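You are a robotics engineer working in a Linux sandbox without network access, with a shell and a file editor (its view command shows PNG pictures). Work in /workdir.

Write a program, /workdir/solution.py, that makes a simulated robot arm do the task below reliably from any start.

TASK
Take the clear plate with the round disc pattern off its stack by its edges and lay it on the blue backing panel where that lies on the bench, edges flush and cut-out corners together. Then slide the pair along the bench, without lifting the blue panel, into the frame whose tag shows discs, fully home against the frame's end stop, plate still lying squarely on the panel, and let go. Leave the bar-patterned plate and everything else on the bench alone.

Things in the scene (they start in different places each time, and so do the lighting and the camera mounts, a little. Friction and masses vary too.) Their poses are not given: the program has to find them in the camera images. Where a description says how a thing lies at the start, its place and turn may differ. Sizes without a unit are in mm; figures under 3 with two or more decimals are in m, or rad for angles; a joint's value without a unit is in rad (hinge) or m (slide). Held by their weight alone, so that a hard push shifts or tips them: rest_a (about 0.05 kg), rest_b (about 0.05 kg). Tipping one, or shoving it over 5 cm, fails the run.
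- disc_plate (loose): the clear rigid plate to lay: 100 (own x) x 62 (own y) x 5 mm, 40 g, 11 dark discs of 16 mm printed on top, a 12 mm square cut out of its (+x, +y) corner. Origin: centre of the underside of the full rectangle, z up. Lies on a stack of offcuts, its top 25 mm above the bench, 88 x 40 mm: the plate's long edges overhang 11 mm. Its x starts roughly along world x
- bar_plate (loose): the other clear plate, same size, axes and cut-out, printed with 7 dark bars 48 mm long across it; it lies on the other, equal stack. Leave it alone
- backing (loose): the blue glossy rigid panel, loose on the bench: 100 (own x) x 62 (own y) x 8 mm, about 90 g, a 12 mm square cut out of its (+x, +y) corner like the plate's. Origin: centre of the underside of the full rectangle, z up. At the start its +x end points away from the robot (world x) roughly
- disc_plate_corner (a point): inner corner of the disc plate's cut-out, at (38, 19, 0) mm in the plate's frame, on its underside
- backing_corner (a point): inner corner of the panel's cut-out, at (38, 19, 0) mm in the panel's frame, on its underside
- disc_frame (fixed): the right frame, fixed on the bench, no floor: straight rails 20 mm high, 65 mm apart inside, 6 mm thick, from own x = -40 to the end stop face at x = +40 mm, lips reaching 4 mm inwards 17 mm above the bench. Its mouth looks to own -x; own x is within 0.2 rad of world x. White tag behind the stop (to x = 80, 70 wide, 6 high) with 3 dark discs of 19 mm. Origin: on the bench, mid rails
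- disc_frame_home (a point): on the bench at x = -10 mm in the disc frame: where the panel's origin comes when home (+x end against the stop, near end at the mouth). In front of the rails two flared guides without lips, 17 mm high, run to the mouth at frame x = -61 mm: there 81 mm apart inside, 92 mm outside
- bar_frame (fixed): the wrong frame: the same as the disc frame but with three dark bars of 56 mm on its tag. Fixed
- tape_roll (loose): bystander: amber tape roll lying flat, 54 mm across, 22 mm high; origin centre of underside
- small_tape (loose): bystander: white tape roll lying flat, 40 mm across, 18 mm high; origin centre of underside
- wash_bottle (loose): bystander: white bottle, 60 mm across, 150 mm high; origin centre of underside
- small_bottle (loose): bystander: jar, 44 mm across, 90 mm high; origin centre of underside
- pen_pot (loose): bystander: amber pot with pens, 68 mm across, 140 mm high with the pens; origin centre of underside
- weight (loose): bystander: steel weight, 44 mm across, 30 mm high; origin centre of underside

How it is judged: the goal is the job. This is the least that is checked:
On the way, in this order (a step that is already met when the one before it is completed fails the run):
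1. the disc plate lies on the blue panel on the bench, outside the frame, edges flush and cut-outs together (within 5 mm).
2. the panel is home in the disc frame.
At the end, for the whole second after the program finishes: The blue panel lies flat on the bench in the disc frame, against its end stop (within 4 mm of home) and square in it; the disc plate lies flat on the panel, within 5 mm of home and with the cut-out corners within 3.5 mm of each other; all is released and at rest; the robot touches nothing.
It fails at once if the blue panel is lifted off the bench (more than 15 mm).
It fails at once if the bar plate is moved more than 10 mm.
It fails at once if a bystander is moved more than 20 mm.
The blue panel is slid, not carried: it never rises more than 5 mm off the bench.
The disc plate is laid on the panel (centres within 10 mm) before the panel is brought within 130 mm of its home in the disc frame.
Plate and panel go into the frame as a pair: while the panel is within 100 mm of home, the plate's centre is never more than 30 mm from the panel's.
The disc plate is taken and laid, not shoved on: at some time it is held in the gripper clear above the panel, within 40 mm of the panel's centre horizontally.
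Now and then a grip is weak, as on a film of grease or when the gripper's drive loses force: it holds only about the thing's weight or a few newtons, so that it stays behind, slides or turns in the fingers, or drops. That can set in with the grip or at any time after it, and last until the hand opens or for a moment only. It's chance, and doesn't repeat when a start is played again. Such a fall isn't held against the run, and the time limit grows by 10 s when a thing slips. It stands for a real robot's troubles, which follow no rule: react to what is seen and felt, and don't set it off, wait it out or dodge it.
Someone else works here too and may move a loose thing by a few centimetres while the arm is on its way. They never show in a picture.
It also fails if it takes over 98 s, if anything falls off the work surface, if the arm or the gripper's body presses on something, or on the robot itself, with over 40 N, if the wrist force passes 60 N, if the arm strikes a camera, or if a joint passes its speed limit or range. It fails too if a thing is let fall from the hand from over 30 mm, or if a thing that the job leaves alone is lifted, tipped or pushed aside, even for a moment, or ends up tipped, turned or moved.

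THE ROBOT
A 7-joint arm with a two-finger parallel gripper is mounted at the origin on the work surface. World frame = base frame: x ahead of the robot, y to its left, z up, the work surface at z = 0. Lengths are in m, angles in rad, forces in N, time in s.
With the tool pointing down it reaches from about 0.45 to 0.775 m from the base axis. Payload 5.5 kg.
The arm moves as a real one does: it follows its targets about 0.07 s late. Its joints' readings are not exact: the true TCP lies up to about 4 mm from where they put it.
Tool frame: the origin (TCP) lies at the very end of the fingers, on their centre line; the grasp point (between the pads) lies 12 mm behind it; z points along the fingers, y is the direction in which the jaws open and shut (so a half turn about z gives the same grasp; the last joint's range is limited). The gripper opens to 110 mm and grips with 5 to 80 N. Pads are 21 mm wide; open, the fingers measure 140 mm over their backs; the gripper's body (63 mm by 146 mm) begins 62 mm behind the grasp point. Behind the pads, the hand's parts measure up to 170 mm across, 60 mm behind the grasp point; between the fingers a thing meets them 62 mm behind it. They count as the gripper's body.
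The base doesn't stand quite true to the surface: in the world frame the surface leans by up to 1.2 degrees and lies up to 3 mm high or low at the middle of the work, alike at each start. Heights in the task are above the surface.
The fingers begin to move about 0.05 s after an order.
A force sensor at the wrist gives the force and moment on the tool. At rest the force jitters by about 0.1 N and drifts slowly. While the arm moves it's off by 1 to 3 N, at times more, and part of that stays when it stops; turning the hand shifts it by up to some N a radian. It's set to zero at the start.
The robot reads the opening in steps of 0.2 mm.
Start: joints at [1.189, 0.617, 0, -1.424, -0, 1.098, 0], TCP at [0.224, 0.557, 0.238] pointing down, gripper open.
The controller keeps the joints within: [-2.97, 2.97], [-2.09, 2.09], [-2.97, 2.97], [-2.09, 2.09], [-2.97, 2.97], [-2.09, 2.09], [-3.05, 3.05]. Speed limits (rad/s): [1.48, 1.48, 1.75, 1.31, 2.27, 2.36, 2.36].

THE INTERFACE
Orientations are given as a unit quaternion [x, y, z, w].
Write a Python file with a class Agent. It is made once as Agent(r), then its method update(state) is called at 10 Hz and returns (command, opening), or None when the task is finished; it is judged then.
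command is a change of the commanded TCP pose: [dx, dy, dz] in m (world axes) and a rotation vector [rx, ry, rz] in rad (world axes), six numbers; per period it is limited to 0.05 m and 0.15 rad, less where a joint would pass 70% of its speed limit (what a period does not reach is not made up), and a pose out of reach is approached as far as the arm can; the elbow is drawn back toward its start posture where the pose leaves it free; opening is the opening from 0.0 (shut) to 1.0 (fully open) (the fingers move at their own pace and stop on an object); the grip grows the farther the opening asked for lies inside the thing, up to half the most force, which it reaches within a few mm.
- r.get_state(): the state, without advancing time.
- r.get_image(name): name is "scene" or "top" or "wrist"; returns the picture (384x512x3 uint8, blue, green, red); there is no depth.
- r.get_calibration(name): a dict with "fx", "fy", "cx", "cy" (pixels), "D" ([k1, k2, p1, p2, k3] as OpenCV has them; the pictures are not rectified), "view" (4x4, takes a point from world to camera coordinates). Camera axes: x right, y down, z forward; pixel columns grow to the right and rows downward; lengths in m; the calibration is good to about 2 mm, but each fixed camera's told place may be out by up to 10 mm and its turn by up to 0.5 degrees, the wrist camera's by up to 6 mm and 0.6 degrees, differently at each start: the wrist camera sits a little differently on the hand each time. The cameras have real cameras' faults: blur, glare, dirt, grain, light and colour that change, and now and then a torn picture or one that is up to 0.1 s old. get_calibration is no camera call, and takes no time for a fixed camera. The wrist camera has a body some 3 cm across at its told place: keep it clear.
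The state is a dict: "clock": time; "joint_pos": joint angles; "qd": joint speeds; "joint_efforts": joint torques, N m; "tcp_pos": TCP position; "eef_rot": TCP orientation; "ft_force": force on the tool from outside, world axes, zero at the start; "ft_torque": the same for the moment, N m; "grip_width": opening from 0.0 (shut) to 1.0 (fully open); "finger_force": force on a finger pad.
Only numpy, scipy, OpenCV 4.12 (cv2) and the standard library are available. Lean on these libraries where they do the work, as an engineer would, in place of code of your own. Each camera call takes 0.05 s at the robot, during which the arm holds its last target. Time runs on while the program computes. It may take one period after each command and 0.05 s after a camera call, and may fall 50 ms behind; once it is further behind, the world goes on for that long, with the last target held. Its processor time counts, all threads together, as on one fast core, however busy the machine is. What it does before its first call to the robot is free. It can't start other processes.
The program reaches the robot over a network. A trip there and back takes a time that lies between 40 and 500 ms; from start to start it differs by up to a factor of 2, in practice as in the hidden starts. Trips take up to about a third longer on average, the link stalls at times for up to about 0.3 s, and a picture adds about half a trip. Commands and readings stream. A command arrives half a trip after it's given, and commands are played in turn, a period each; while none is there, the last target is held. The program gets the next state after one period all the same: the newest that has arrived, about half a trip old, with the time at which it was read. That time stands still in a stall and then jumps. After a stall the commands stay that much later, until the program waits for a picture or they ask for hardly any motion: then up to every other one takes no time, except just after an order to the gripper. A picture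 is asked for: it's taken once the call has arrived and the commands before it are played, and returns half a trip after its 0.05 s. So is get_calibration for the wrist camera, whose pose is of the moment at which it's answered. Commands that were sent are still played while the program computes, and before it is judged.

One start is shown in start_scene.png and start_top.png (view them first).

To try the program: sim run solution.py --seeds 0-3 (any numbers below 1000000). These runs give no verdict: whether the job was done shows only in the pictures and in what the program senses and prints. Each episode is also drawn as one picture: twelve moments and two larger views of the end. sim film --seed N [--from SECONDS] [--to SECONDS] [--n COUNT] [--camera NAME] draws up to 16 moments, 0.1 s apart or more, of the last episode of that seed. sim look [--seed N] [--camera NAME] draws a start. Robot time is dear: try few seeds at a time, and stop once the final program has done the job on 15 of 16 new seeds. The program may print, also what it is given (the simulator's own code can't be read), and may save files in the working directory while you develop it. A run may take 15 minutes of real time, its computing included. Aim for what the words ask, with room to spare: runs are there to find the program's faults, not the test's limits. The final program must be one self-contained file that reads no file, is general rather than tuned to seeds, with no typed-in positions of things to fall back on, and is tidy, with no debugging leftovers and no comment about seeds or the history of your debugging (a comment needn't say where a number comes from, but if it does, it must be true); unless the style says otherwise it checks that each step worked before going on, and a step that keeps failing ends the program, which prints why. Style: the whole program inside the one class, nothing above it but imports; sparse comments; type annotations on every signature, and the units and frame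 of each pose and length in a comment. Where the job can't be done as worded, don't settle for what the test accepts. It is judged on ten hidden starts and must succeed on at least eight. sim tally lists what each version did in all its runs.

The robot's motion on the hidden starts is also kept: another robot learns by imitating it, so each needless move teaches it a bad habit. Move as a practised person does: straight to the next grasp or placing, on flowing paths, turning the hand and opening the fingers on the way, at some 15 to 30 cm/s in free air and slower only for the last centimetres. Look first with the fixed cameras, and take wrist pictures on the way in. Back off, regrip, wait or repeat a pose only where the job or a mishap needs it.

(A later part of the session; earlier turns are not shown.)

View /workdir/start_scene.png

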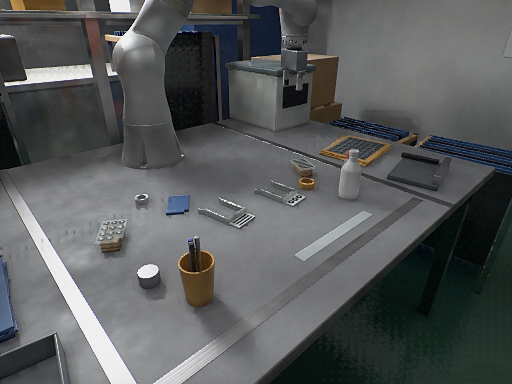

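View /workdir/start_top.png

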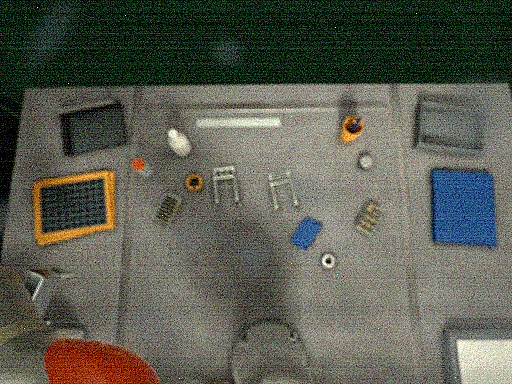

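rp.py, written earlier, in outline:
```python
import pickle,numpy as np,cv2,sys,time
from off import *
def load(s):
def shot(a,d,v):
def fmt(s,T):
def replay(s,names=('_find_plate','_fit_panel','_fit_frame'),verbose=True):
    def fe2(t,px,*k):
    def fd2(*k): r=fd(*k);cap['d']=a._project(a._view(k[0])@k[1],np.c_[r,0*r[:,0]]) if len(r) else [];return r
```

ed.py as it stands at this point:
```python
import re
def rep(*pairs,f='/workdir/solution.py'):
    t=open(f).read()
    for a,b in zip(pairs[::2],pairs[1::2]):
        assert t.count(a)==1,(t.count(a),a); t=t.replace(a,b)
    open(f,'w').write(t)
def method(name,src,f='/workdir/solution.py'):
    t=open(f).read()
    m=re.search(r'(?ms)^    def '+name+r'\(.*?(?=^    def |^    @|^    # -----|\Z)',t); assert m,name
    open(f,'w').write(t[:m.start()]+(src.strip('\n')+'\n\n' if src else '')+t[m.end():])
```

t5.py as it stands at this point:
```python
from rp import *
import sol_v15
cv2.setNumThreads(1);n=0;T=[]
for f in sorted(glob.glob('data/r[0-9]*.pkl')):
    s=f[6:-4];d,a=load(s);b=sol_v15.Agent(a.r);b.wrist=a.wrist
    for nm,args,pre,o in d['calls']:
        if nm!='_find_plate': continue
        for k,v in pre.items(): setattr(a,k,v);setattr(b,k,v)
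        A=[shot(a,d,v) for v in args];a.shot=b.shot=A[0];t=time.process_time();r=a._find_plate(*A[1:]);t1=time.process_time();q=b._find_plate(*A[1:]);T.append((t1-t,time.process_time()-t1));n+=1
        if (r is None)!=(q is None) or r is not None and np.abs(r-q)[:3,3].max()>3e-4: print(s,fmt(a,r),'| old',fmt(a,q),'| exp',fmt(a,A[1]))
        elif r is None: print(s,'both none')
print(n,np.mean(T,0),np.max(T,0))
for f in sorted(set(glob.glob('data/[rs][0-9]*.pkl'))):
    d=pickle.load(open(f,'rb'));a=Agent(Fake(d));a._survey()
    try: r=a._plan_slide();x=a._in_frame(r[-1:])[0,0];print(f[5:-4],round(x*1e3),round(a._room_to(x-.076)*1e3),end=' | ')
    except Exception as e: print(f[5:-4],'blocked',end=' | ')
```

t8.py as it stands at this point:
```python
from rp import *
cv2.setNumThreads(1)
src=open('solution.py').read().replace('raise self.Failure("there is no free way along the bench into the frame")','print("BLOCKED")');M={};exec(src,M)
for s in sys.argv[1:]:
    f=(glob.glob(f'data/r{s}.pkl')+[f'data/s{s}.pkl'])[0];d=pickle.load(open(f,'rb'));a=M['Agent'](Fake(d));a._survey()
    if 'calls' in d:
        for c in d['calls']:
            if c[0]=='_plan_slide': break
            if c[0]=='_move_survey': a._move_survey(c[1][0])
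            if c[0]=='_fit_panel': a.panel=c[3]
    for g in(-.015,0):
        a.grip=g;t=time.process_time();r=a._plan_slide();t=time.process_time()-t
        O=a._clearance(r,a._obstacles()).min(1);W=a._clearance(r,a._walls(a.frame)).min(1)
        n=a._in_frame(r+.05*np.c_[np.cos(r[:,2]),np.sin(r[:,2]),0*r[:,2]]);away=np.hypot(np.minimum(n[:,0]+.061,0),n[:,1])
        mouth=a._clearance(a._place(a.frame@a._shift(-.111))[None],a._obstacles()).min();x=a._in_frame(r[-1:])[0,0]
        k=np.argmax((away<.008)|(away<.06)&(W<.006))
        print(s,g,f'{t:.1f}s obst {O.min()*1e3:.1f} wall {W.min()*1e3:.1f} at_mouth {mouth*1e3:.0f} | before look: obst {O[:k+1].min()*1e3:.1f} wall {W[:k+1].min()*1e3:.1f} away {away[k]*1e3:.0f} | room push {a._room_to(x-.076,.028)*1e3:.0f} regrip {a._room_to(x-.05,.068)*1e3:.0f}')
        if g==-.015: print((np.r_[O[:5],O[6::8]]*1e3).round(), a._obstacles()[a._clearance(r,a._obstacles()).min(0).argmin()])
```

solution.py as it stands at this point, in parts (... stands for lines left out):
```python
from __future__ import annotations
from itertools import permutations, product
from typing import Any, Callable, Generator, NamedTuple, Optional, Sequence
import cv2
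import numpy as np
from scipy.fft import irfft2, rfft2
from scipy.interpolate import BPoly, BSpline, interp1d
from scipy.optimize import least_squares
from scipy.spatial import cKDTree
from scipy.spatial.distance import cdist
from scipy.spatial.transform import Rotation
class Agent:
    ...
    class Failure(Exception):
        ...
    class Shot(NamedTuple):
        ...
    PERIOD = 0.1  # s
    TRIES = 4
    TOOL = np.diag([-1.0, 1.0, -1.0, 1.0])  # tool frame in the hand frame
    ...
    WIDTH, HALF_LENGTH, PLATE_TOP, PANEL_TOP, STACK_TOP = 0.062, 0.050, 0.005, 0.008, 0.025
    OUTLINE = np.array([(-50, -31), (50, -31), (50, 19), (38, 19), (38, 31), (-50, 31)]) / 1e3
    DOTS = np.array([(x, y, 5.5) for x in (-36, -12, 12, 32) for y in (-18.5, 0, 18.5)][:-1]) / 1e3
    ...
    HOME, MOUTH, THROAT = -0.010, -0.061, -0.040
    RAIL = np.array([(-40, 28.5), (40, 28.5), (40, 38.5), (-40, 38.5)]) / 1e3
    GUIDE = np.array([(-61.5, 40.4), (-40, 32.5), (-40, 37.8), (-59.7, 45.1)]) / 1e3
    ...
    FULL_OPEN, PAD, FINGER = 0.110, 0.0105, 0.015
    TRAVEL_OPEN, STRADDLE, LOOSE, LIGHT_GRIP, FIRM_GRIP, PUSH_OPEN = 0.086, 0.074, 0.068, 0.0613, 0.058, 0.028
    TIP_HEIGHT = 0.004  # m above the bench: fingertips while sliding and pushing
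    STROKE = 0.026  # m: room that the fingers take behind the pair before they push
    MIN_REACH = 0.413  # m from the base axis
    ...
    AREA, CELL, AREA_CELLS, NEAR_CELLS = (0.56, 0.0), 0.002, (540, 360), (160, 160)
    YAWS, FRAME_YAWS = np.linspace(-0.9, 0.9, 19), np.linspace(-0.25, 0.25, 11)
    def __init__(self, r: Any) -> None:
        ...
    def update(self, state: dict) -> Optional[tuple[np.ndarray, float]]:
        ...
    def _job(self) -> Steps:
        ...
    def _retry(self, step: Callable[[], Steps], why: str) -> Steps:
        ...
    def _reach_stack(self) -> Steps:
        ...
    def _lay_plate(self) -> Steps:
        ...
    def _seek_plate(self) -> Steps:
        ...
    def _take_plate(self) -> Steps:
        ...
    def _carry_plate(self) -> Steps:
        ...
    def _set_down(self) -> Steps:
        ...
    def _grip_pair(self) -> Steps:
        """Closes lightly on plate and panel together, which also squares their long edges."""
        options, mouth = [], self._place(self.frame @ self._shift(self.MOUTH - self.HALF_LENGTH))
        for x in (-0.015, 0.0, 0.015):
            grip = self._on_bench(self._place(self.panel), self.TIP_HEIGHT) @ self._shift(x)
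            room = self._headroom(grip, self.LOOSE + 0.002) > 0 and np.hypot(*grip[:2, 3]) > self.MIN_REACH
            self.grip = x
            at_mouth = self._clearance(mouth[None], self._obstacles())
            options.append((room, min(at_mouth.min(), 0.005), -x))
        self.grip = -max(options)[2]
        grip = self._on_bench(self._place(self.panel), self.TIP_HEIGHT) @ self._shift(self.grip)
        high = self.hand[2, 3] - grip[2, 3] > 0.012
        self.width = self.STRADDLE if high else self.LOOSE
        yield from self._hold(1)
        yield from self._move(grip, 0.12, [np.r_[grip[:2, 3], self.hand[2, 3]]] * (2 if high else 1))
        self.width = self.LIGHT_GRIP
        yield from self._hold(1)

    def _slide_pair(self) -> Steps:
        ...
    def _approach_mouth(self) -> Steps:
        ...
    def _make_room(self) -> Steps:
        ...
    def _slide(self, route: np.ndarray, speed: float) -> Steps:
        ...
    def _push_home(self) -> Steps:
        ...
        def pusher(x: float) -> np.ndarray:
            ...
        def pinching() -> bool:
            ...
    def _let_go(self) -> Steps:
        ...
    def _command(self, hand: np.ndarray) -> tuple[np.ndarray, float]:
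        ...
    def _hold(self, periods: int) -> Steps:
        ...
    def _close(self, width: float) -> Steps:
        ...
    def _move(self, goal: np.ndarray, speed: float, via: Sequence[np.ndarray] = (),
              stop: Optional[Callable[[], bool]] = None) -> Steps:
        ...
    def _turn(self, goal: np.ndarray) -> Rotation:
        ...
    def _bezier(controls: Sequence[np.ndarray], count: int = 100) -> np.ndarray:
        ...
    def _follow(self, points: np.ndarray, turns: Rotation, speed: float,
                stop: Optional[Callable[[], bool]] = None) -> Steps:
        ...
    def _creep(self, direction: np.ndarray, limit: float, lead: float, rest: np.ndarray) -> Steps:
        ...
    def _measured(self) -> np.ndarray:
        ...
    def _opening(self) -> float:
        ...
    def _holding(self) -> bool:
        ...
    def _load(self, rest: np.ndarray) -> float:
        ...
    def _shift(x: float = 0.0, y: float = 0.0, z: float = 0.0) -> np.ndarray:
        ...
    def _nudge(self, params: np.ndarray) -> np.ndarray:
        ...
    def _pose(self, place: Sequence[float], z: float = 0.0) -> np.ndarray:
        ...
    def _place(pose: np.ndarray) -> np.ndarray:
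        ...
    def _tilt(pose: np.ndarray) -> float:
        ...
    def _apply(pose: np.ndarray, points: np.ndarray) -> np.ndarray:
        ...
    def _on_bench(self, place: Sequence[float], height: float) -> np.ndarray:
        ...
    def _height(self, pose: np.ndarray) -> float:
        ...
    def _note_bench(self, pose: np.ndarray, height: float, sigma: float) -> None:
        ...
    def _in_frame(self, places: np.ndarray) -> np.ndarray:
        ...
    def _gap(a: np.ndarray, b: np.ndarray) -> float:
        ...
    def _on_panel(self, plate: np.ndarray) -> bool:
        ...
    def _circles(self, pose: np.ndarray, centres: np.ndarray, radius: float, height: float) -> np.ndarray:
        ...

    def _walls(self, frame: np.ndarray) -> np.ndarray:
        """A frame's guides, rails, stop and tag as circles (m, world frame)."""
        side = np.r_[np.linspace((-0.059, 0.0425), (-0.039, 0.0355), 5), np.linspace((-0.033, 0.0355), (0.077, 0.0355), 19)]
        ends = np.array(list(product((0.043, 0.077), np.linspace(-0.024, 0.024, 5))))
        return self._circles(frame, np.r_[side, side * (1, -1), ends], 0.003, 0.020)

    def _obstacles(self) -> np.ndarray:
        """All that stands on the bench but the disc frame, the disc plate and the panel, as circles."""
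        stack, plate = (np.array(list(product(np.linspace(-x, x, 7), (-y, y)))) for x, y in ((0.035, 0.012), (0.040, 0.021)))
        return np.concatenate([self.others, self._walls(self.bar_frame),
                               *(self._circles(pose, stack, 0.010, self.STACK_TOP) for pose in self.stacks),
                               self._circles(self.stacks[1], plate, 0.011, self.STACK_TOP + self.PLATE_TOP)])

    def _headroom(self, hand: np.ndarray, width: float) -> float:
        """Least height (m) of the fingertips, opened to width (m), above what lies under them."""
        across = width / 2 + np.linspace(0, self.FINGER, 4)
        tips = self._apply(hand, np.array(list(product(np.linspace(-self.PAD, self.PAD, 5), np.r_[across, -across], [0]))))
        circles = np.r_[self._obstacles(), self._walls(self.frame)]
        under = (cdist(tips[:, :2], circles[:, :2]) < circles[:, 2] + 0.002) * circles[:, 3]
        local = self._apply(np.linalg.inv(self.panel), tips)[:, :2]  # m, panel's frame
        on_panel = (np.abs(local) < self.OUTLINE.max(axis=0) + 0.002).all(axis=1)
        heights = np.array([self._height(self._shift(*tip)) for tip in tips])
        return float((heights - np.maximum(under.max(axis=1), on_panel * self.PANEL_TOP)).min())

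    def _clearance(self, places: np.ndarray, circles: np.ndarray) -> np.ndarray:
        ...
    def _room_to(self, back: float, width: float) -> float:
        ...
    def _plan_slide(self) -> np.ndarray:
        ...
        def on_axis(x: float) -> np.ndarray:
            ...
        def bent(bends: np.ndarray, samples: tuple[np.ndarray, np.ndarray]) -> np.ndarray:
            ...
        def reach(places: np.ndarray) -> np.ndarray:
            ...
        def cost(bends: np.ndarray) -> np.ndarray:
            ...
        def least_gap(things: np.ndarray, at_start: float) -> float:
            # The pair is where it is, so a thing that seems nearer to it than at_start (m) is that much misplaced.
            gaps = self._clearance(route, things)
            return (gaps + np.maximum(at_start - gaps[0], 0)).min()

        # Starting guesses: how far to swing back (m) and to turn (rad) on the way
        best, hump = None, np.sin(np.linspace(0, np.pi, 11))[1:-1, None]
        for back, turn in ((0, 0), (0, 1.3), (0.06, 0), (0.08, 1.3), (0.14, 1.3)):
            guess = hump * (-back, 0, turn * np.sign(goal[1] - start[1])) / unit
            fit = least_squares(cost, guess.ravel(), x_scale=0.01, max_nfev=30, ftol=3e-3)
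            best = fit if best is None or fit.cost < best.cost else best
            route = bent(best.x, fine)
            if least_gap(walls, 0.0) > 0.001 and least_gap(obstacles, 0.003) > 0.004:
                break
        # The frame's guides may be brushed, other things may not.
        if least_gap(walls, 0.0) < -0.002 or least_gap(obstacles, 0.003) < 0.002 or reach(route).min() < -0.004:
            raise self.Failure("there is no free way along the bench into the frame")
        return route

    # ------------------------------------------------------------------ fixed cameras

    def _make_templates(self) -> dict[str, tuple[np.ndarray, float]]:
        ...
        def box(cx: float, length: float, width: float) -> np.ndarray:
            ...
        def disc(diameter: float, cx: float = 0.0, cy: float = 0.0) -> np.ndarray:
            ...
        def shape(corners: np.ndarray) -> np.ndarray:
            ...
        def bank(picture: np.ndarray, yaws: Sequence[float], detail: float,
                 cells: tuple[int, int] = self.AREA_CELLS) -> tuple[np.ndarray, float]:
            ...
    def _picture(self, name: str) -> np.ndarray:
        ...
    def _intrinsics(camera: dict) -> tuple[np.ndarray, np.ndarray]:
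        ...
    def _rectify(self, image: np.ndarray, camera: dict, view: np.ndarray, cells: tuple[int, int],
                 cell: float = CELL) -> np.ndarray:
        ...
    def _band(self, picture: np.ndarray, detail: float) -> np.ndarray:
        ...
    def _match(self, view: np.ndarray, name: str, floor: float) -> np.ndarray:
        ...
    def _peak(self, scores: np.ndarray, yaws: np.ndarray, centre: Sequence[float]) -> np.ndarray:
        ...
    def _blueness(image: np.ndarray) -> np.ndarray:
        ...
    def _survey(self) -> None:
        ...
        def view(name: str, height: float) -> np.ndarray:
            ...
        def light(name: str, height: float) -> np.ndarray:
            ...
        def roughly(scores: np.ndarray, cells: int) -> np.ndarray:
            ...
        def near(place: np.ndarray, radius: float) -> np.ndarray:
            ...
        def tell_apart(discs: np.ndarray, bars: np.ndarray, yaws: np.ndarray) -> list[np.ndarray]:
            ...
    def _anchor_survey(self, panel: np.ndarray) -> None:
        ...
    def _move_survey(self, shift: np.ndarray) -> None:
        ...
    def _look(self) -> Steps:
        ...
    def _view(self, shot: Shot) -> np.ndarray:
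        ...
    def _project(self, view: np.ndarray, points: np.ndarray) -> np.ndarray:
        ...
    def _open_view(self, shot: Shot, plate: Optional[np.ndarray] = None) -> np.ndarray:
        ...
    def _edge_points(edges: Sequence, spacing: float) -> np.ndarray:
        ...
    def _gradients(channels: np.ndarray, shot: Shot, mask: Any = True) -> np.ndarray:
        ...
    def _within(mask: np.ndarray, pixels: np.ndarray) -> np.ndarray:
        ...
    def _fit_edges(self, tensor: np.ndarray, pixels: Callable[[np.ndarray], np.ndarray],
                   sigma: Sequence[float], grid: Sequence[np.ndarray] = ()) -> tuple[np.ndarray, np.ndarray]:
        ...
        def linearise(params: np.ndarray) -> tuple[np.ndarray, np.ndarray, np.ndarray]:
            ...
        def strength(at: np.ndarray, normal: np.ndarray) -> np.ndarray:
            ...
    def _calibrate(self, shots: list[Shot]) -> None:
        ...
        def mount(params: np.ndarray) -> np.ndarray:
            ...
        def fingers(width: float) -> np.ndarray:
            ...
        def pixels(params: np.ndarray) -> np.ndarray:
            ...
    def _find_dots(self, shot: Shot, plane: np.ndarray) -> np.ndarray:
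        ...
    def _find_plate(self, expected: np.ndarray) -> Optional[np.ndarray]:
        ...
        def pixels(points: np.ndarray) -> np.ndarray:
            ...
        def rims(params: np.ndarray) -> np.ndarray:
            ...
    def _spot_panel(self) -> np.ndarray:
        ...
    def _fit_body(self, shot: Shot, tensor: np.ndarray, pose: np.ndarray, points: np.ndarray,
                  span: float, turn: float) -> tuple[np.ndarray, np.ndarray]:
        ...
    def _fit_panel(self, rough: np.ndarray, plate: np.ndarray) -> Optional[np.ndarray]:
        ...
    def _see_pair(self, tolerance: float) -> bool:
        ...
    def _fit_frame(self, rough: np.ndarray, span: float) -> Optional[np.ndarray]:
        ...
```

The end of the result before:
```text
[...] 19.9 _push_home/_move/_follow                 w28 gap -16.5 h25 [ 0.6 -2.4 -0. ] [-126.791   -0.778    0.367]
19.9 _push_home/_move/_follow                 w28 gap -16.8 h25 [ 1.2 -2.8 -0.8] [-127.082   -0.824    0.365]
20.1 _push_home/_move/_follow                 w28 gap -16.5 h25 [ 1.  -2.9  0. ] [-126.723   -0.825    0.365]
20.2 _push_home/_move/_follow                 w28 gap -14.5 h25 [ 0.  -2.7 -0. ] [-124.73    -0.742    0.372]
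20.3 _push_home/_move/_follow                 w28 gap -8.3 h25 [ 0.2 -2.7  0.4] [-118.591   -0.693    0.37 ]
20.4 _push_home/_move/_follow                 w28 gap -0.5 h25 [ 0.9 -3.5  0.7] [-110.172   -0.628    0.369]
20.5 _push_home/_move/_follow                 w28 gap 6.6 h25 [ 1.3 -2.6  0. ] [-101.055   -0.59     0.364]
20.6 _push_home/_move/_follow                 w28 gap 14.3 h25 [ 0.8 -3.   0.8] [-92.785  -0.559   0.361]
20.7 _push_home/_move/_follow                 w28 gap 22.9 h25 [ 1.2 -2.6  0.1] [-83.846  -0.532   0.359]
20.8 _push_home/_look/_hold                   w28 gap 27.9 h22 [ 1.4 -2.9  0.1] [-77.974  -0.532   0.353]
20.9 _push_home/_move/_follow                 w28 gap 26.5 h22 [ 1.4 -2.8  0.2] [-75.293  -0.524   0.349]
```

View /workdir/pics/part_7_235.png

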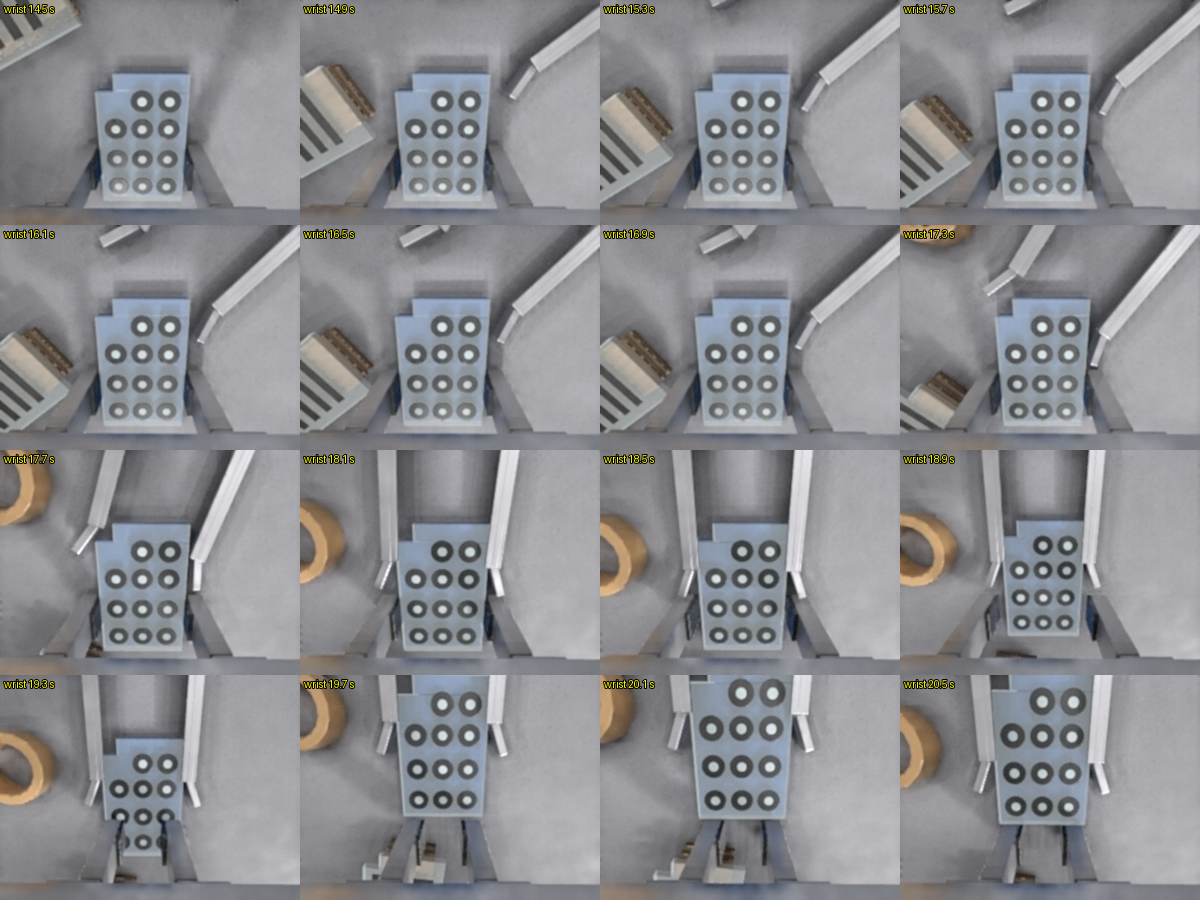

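```bash
cd /workdir && sim film --seed 235 --from 19.5 --to 20.4 --n 4 --camera wrist; python3 - <<'EOF'
from rp import *
d,a=load(235);a._survey()
for c in d['calls']:
    if c[0]=='_move_survey': a._move_survey(c[1][0])
o=[];seen=set()
for c in d['calls']:
    if c[0]=='_fit_frame' and c[1][0][1] not in seen and len(o)<2:
        seen.add(c[1][0][1]);a.mount=c[2]['mount'];sh=shot(a,d,c[1][0]);I=np.clip(sh.image*130/np.median(sh.image),0,255).astype(np.uint8);I=cv2.resize(I,None,fx=3,fy=3,interpolation=cv2.INTER_CUBIC)
        def poly(T,P,col): cv2.polylines(I,[np.rint(a._project(a._view(sh)@T,np.array(P))*3+1).astype(np.int32)],True,col,1)
        poly(a.stacks[1],np.c_[a.OUTLINE,np.full(6,.005)],(0,0,255))
        for z in(0,-.025): poly(a.stacks[1],[(x*.044,y*.02,z) for x,y in((1,1),(1,-1),(-1,-1),(-1,1))],(0,255,0))
        poly(sh.hand,[(x*.0105,y,.024) for x,y in((1,.031),(1,.046),(-1,.046),(-1,.031))],(255,255,0))
        o.append(I[250:,:900])
cv2.imwrite('o0.png',np.hstack(o))
EOF
```

View /workdir/o0.png

View /workdir/pics/part_8_235.png

```text
picture: /workdir/pics/part_8_235.png
```

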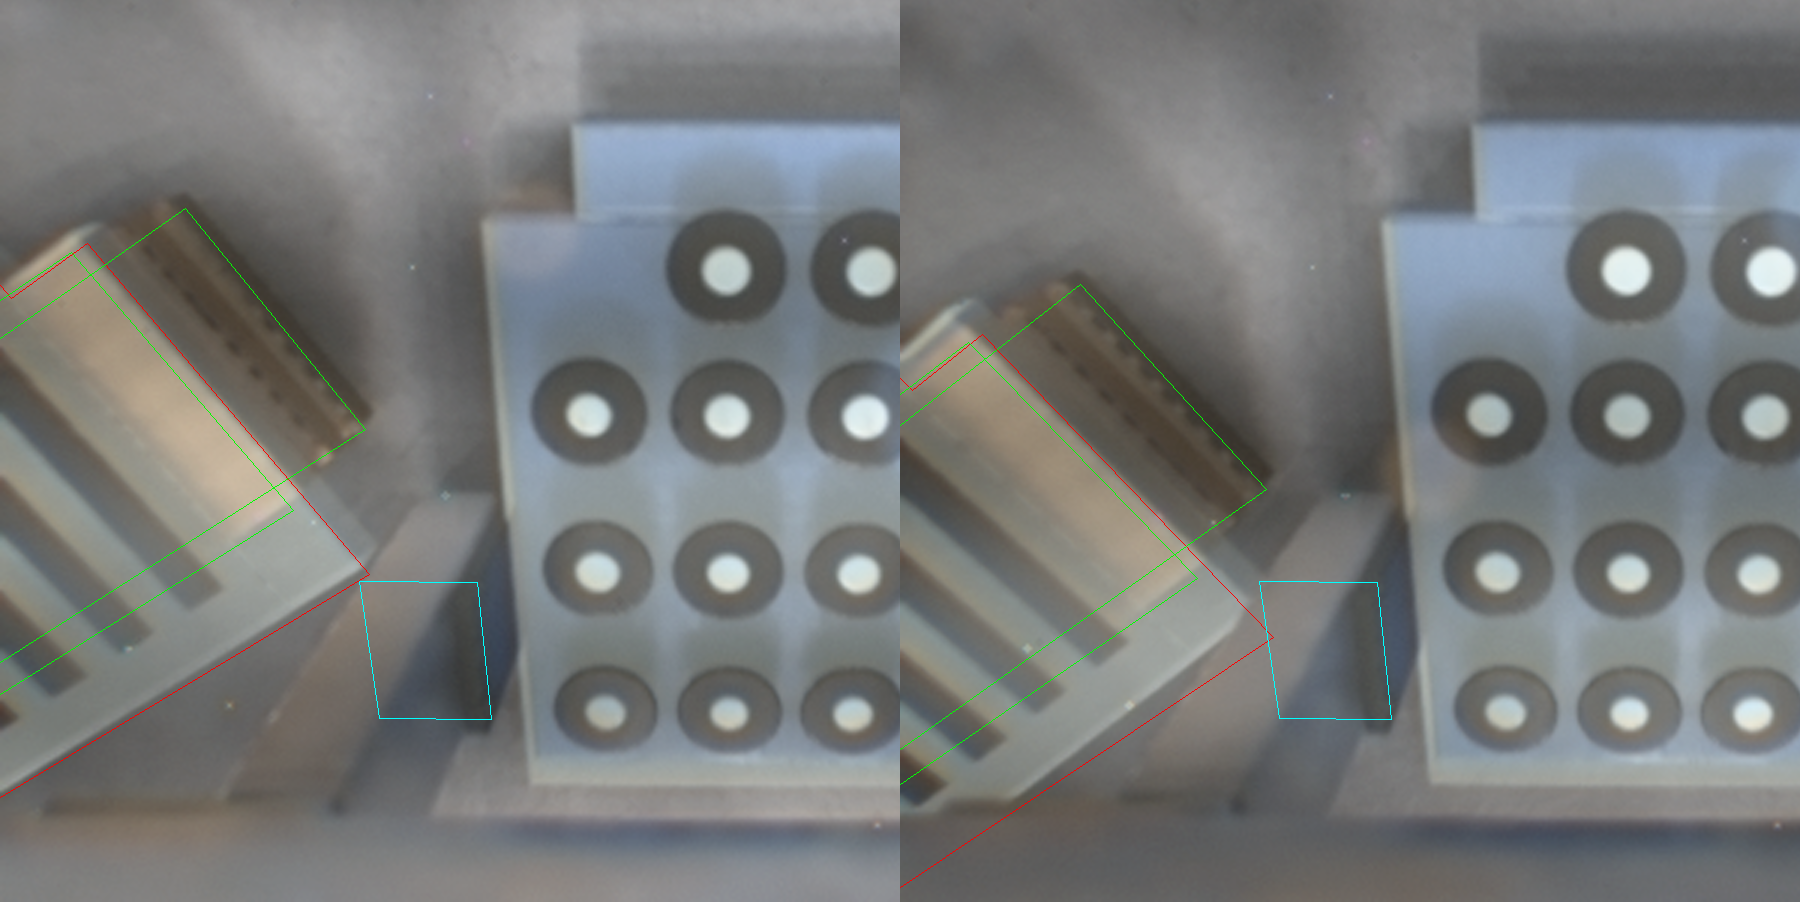

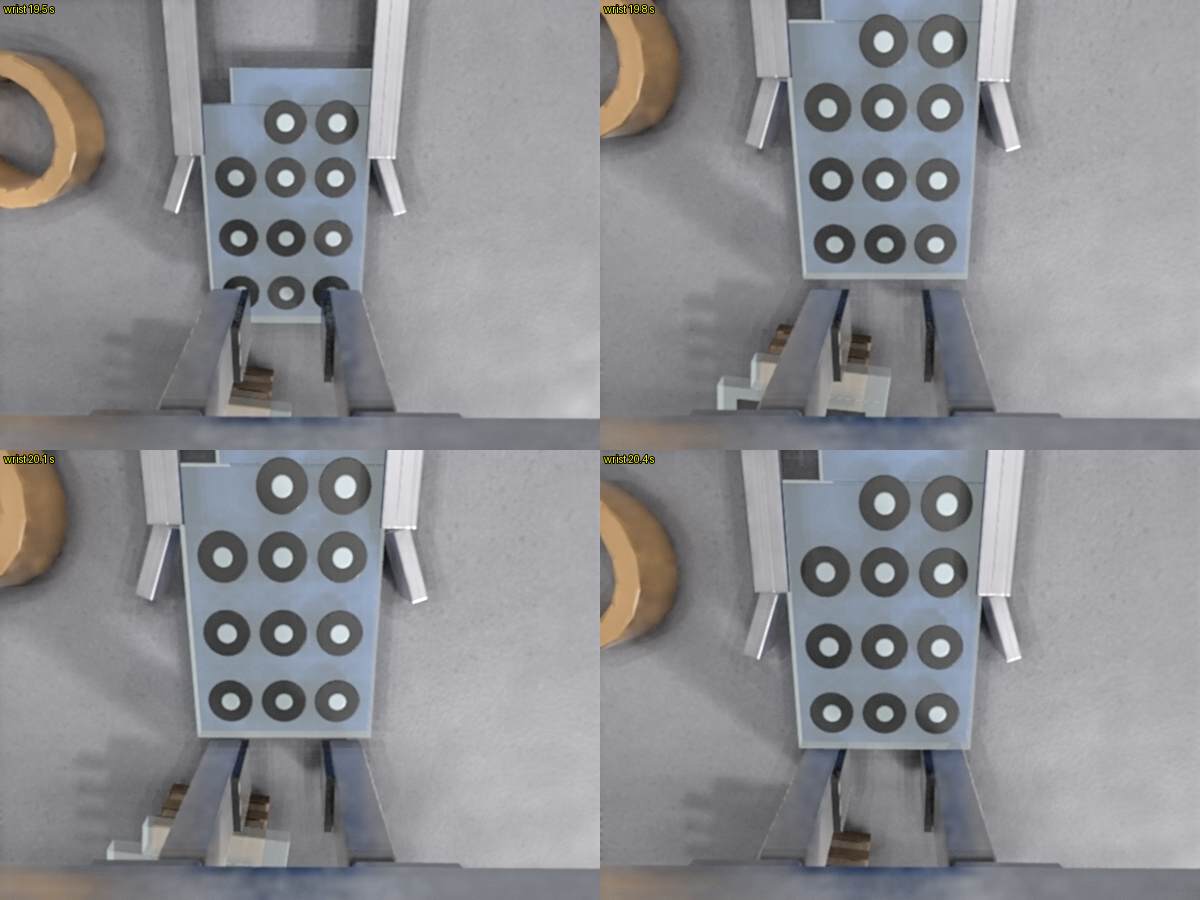

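```bash
cd /workdir && python3 - <<'EOF'
from ed import rep,method
method('_obstacles','''
    def _obstacles(self) -> np.ndarray:
        """All that stands on the bench but the disc frame, the disc plate and the panel, as circles."""
        def block(pose: np.ndarray, half_x: float, half_y: float, height: float) -> np.ndarray:
            # Half sizes in m, own frame; the corners get circles of their own.
            sides = np.array(list(product(np.linspace(0.009 - half_x, half_x - 0.009, 7), (0.009 - half_y, half_y - 0.009))))
            corners = np.array(list(product((-half_x, half_x), (-half_y, half_y))))
            return np.r_[self._circles(pose, sides, 0.010, height), self._circles(pose, corners, 0.0, height)]

        return np.concatenate([self.others, self._walls(self.bar_frame),
                               *(block(pose, 0.044, 0.020, self.STACK_TOP) for pose in self.stacks),
                               block(self.stacks[1], self.HALF_LENGTH, self.WIDTH / 2, self.STACK_TOP + self.PLATE_TOP)])
''')
EOF
awk 'length>125{print FNR": "length}' solution.py; sed -i 's/for g in(-.015,0)/for g in(-.015,0,.015)/; s/obst {O.min()\*1e3:.1f}/obst {O[5:].min()*1e3:.1f}/; s/O\[:k+1\]/O[5:max(k,5)+1]/' t8.py;  python3 t8.py 235 224 102 4 | grep -v '^\['
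```

```text
BLOCKED
235 -0.015 2.0s obst 1.9 wall -0.5 at_mouth -16 | before look: obst 1.9 wall 5.6 away 11 | room push 5 regrip 22
235 0 2.0s obst 3.4 wall 0.2 at_mouth -16 | before look: obst 3.6 wall 5.6 away 17 | room push -10 regrip 8
BLOCKED
235 0.015 2.1s obst -4.0 wall 1.3 at_mouth -16 | before look: obst 4.1 wall 5.9 away 26 | room push -10 regrip -7
224 -0.015 2.2s obst 5.2 wall 0.4 at_mouth -2 | before look: obst 7.0 wall 6.7 away 8 | room push 15 regrip 3
224 0 0.2s obst 5.3 wall 1.3 at_mouth 3 | before look: obst 7.7 wall 7.0 away 8 | room push 11 regrip -1
224 0.015 0.1s obst 8.9 wall 1.7 at_mouth 7 | before look: obst 10.4 wall 7.8 away 8 | room push 7 regrip -5
102 -0.015 0.6s obst 16.3 wall 1.5 at_mouth 10 | before look: obst 16.3 wall 8.8 away 8 | room push 16 regrip 35
102 0 0.0s obst 9.5 wall 1.5 at_mouth 10 | before look: obst 9.5 wall 15.1 away 7 | room push 16 regrip 35
102 0.015 0.2s obst 8.5 wall 1.7 at_mouth 10 | before look: obst 8.5 wall 14.7 away 8 | room push 8 regrip 24
4 -0.015 0.0s obst 27.2 wall 2.4 at_mouth 26 | before look: obst 27.2 wall 2.8 away 2 | room push 33 regrip 21
4 0 0.0s obst 31.4 wall 2.4 at_mouth 30 | before look: obst 31.4 wall 2.8 away 2 | room push 33 regrip 21
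4 0.015 0.0s obst 35.6 wall 2.4 at_mouth 34 | before look: obst 35.6 wall 2.8 away 2 | room push 33 regrip 21
```

```bash
cd /workdir && python3 - <<'EOF'
from ed import rep
rep('least_gap(obstacles, 0.003) > 0.004','least_gap(obstacles, 0.005) > 0.004',
'least_gap(obstacles, 0.003) < 0.002','least_gap(obstacles, 0.005) < 0.004',
"# The frame's guides may be brushed, other things may not.","# The frame's guides may be brushed; other things need room for the survey's error.")
EOF
python3 t5.py 2>/dev/null | tail -1 | cut -c1-10 >/dev/null; python3 off.py 0 1 2 3 4 5 7 8 9 10 11 13 14 16 20 25 28 29 35 37 43 100 101 102 103 219 224 230 235 | awk '{print $1,$(NF-1),$NF}' | tr '\n' '|'; echo; sim run solution.py --seeds 236-243 2>&1 | tee final7.txt | grep -v drawn; sim tally | tail -1
```

```text
0 0.0368 0.0024|1 0.0604 0.0024|2 0.0599 0.0024|3 0.0505 0.0024|4 0.0228 0.0024|5 0.0609 0.0024|7 0.0254 0.0024|8 0.1211 0.0024|9 0.0884 0.0024|10 0.0538 0.0024|11 0.0446 0.0024|13 0.0648 0.0024|14 0.0252 0.0024|16 0.0133 0.0011|20 0.0255 0.0024|25 0.0575 0.0024|28 0.0719 0.0024|29 0.0319 0.0024|35 0.0738 0.0015|37 0.0611 0.0024|43 0.0976 0.0024|100 0.0793 0.0024|101 0.0905 0.0024|102 0.0116 0.0015|103 0.0287 0.0024|219 0.0236 0.0024|224 0.0052 0.0004|230 0.0342 -0.0001|235 the frame|
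seed 236: ran (20.77 s, 0.92 s of it while the program computed)
  peaks (forces smoothed over 0.04 s; joint_speed as a share of its limit): {'wrist_N': 22.29, 'joint_speed': 0.36}
  printed:
    Done: the pair is home.
seed 237: ran (19.99 s, 0.61 s of it while the program computed)
  peaks (forces smoothed over 0.04 s; joint_speed as a share of its limit): {'wrist_N': 24.98, 'joint_speed': 0.36}; upsets: ['backing was moved 26 mm at 6.5 s']
  printed:
    Done: the pair is home.
seed 238: ran (20.01 s, 0.45 s of it while the program computed)
  peaks (forces smoothed over 0.04 s; joint_speed as a share of its limit): {'wrist_N': 20.24, 'joint_speed': 0.42}
  printed:
    Done: the pair is home.
seed 239: ran (19.32 s, 0.66 s of it while the program computed)
  peaks (forces smoothed over 0.04 s; joint_speed as a share of its limit): {'wrist_N': 16.12, 'joint_speed': 0.46}; upsets: ['backing was moved 24 mm at 4.0 s']
  printed:
    Done: the pair is home.
seed 240: ran (21.79 s, 1.97 s of it while the program computed)
  peaks (forces smoothed over 0.04 s; joint_speed as a share of its limit): {'wrist_N': 9.84, 'joint_speed': 0.36}
  printed:
    Done: the pair is home.
seed 241: ran (22.22 s, 1.65 s of it while the program computed)
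  peaks (forces smoothed over 0.04 s; joint_speed as a share of its limit): {'wrist_N': 15.41, 'joint_speed': 0.35}
  printed:
    Done: the pair is home.
seed 242: ran (21.56 s, 1.02 s of it while the program computed)
  peaks (forces smoothed over 0.04 s; joint_speed as a share of its limit): {'wrist_N': 14.67, 'joint_speed': 0.34}; upsets: ['backing was moved 24 mm at 4.4 s']
  printed:
    Done: the pair is home.
seed 243: ran (22.84 s, 0.98 s of it while the program computed)
  peaks (forces smoothed over 0.04 s; joint_speed as a share of its limit): {'wrist_N': 14.99, 'joint_speed': 0.35}
  printed:
    Done: the pair is home.
8 run
version 25, solution.py as it stands: 8 runs, on seeds 236-243; peak wrist force 25 N, highest fall 0 mm, largest shift of a thing to be left alone 0 mm
```

```bash
cd /workdir && sim run solution.py --seeds 244-251 2>&1 | tee final8.txt | grep -v drawn; sim tally | tail -1; python3 - <<'EOF'
import cv2,glob,numpy as np,os
o=[]
for s in range(236,252):
    i=cv2.imread(max(glob.glob(f'pics/film_*_{s}.png'),key=os.path.getmtime))[675:,:600];i=cv2.resize(i,(480,360),interpolation=cv2.INTER_AREA);cv2.putText(i,str(s),(5,45),0,1,(0,0,255),2);o.append(i)
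cv2.imwrite('o0.png',np.vstack([np.hstack(o[i:i+4]) for i in range(0,16,4)]))
EOF
```

View /workdir/o0.png

```text
seed 244: ran (22.12 s, 1.3 s of it while the program computed)
  peaks (forces smoothed over 0.04 s; joint_speed as a share of its limit): {'wrist_N': 12.8, 'joint_speed': 0.35}
  printed:
    Done: the pair is home.
seed 245: ran (16.29 s, 2.26 s of it while the program computed)
  peaks (forces smoothed over 0.04 s; joint_speed as a share of its limit): {'wrist_N': 18.68, 'joint_speed': 0.41}; upsets: ['backing was moved 32 mm at 4.5 s']
  printed:
    Stopped: there is no free way along the bench into the frame
seed 246: ran (22.22 s, 1.56 s of it while the program computed)
  peaks (forces smoothed over 0.04 s; joint_speed as a share of its limit): {'wrist_N': 20.73, 'joint_speed': 0.5}
  printed:
    Done: the pair is home.
seed 247: ran (18.84 s, 0.91 s of it while the program computed)
  peaks (forces smoothed over 0.04 s; joint_speed as a share of its limit): {'wrist_N': 19.99, 'joint_speed': 0.37}
  printed:
    Done: the pair is home.
seed 248: ran (24.26 s, 1.62 s of it while the program computed)
  peaks (forces smoothed over 0.04 s; joint_speed as a share of its limit): {'wrist_N': 9.89, 'joint_speed': 0.39}
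  printed:
    Done: the pair is home.
seed 249: ran (21.36 s, 0.52 s of it while the program computed)
  peaks (forces smoothed over 0.04 s; joint_speed as a share of its limit): {'wrist_N': 14.5, 'joint_speed': 0.37}
  printed:
    Done: the pair is home.
seed 250: ran (19.42 s, 0.53 s of it while the program computed)
  peaks (forces smoothed over 0.04 s; joint_speed as a share of its limit): {'wrist_N': 20.8, 'joint_speed': 0.42}
  printed:
    Done: the pair is home.
seed 251: ran (19.25 s, 0.48 s of it while the program computed)
  peaks (forces smoothed over 0.04 s; joint_speed as a share of its limit): {'wrist_N': 15.32, 'joint_speed': 0.41}; upsets: ['backing was moved 26 mm at 6.0 s']
  printed:
    Done: the pair is home.
8 run
version 25, solution.py as it stands: 16 runs, on seeds 236-251; peak wrist force 25 N, highest fall 0 mm, largest shift of a thing to be left alone 0 mm
```

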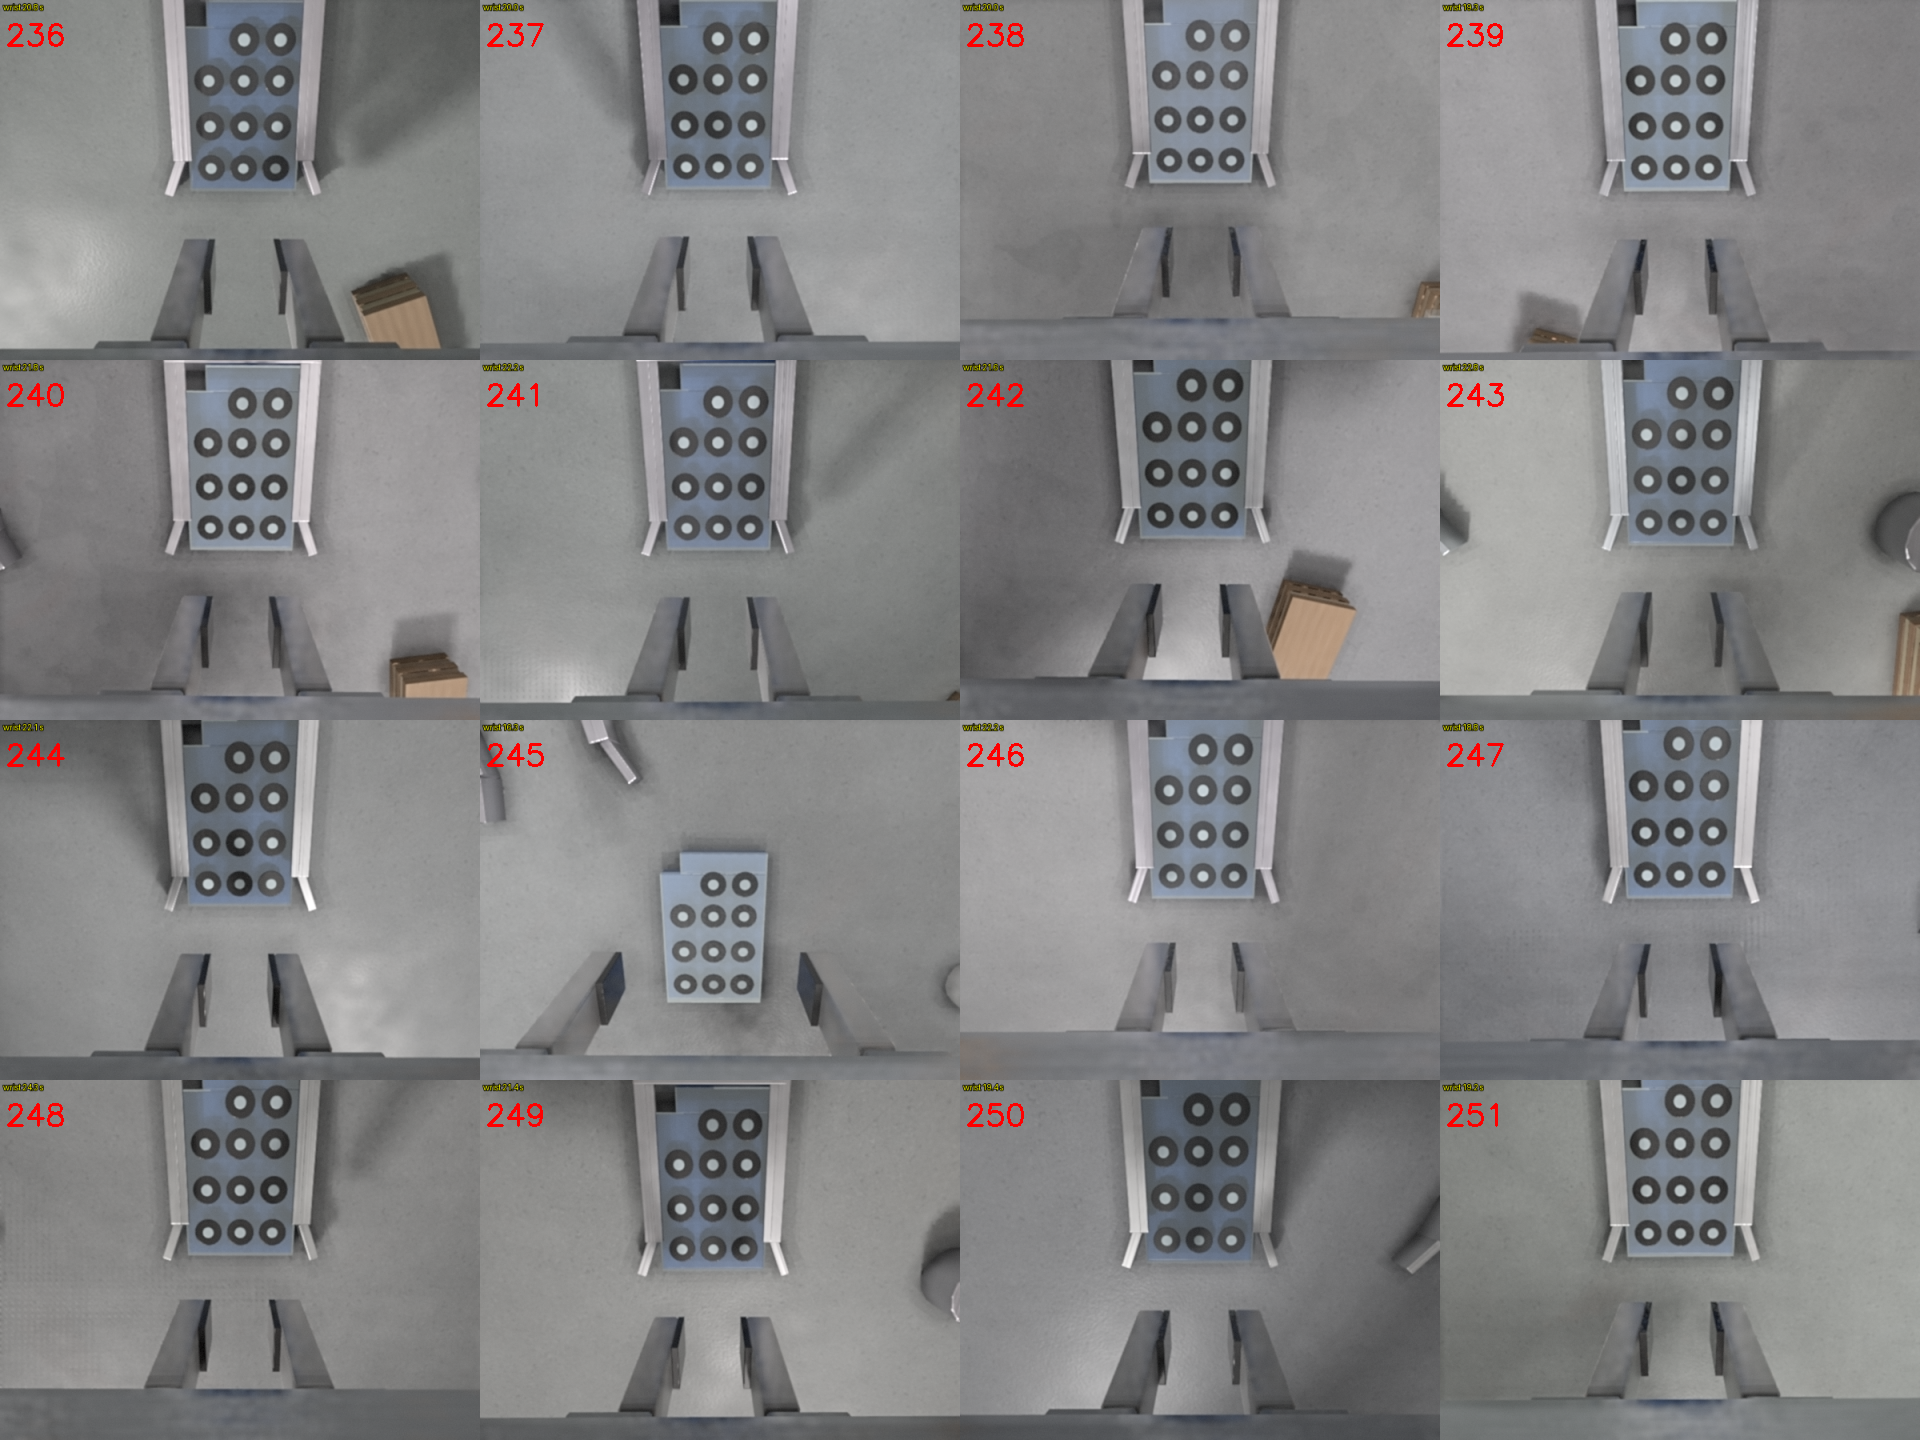

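```bash
cd /workdir && f=$(sim look --seed 245 --camera top | awk '{print $2}'); python3 -c "
import cv2;i=cv2.imread('$f');h,w=i.shape[:2];cv2.imwrite('o1.png',cv2.resize(i[int(h*.25):int(h*.8),int(w*.2):int(w*.8)],(1200,825),interpolation=cv2.INTER_CUBIC))"; python3 - <<'EOF'
import ast
t=ast.parse(open('solution.py').read());print([type(n).__name__ for n in t.body if not isinstance(n,(ast.Import,ast.ImportFrom))])
print('unannotated',[f.name for f in ast.walk(t) if isinstance(f,ast.FunctionDef) and (f.returns is None or any(a.annotation is None and a.arg!='self' for a in f.args.args))])
EOF
grep -n -i -E "seed|dbg|debug|open\(" solution.py; wc -l solution.py; sim tally | tail -14
```

View /workdir/o1.png

```text
['ClassDef']
unannotated []
1121 solution.py
versions 1-13: 66 runs
version 14, dev.py: 1 runs, on seeds 203; peak wrist force 17 N, highest fall 0 mm, largest shift of a thing to be left alone 0 mm
version 15, solution.py: 16 runs, on seeds 204-219; peak wrist force 23 N, highest fall 0 mm, largest shift of a thing to be left alone 0 mm
version 16, probe3.py: 1 runs, on seeds 208; peak wrist force 0 N, highest fall 0 mm, largest shift of a thing to be left alone 0 mm
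version 17, dev.py: 2 runs, on seeds 200,219; peak wrist force 19 N, highest fall 0 mm, largest shift of a thing to be left alone 0 mm
version 18, dev.py: 2 runs, on seeds 43,219; peak wrist force 20 N, highest fall 0 mm, largest shift of a thing to be left alone 0 mm
version 19, solution.py: 8 runs, on seeds 220-227; peak wrist force 22 N, highest fall 0 mm, largest shift of a thing to be left alone 0 mm
version 20, dev.py: 2 runs, on seeds 224,226; peak wrist force 20 N, highest fall 0 mm, largest shift of a thing to be left alone 0 mm
version 21, solution.py: 9 runs, on seeds 224,228-235; peak wrist force 40 N, highest fall 1 mm, largest shift of a thing to be left alone 0 mm
version 22, dev.py: 2 runs, on seeds 230,235; peak wrist force 43 N, highest fall 1 mm, largest shift of a thing to be left alone 0 mm
version 23, solution.py: 2 runs, on seeds 230,235; peak wrist force 17 N, highest fall 0 mm, largest shift of a thing to be left alone 3 mm
version 24, dev.py: 1 runs, on seeds 235; peak wrist force 8 N, highest fall 0 mm, largest shift of a thing to be left alone 3 mm
version 25, solution.py as it stands: 16 runs, on seeds 236-251; peak wrist force 25 N, highest fall 0 mm, largest shift of a thing to be left alone 0 mm
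```

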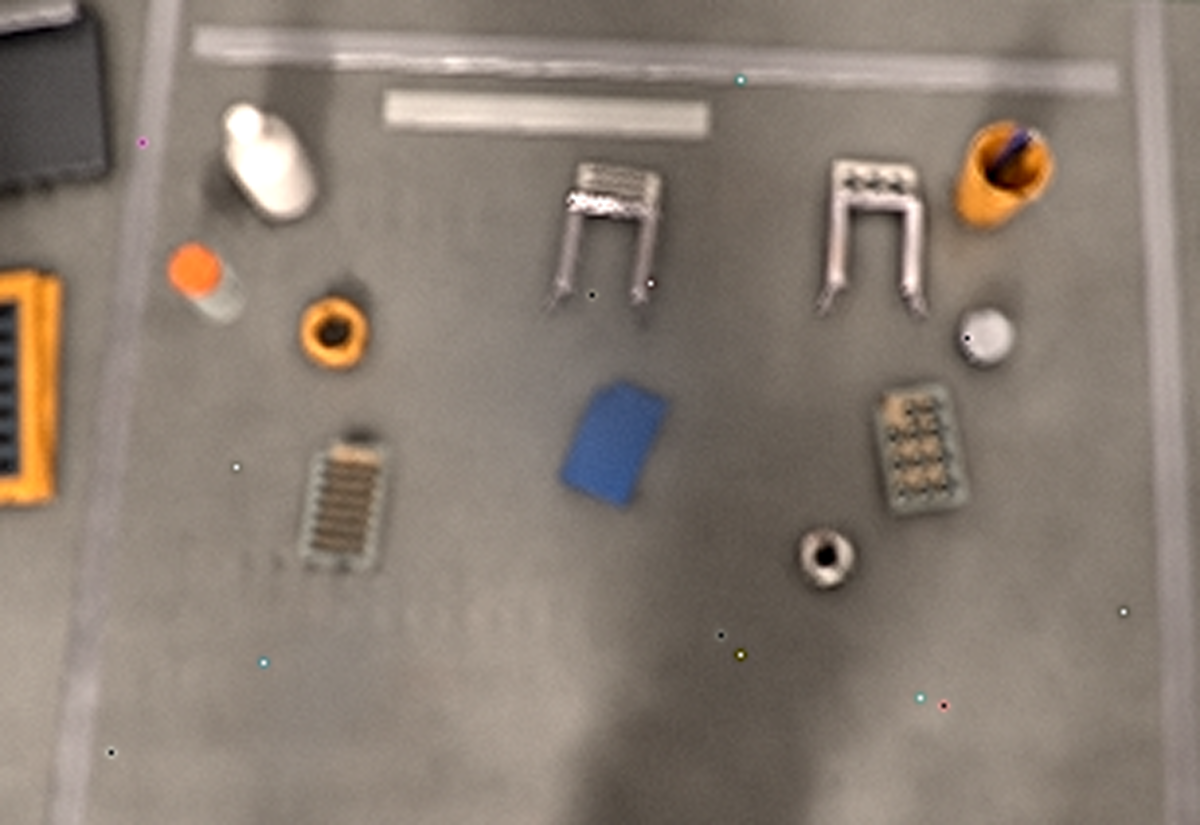

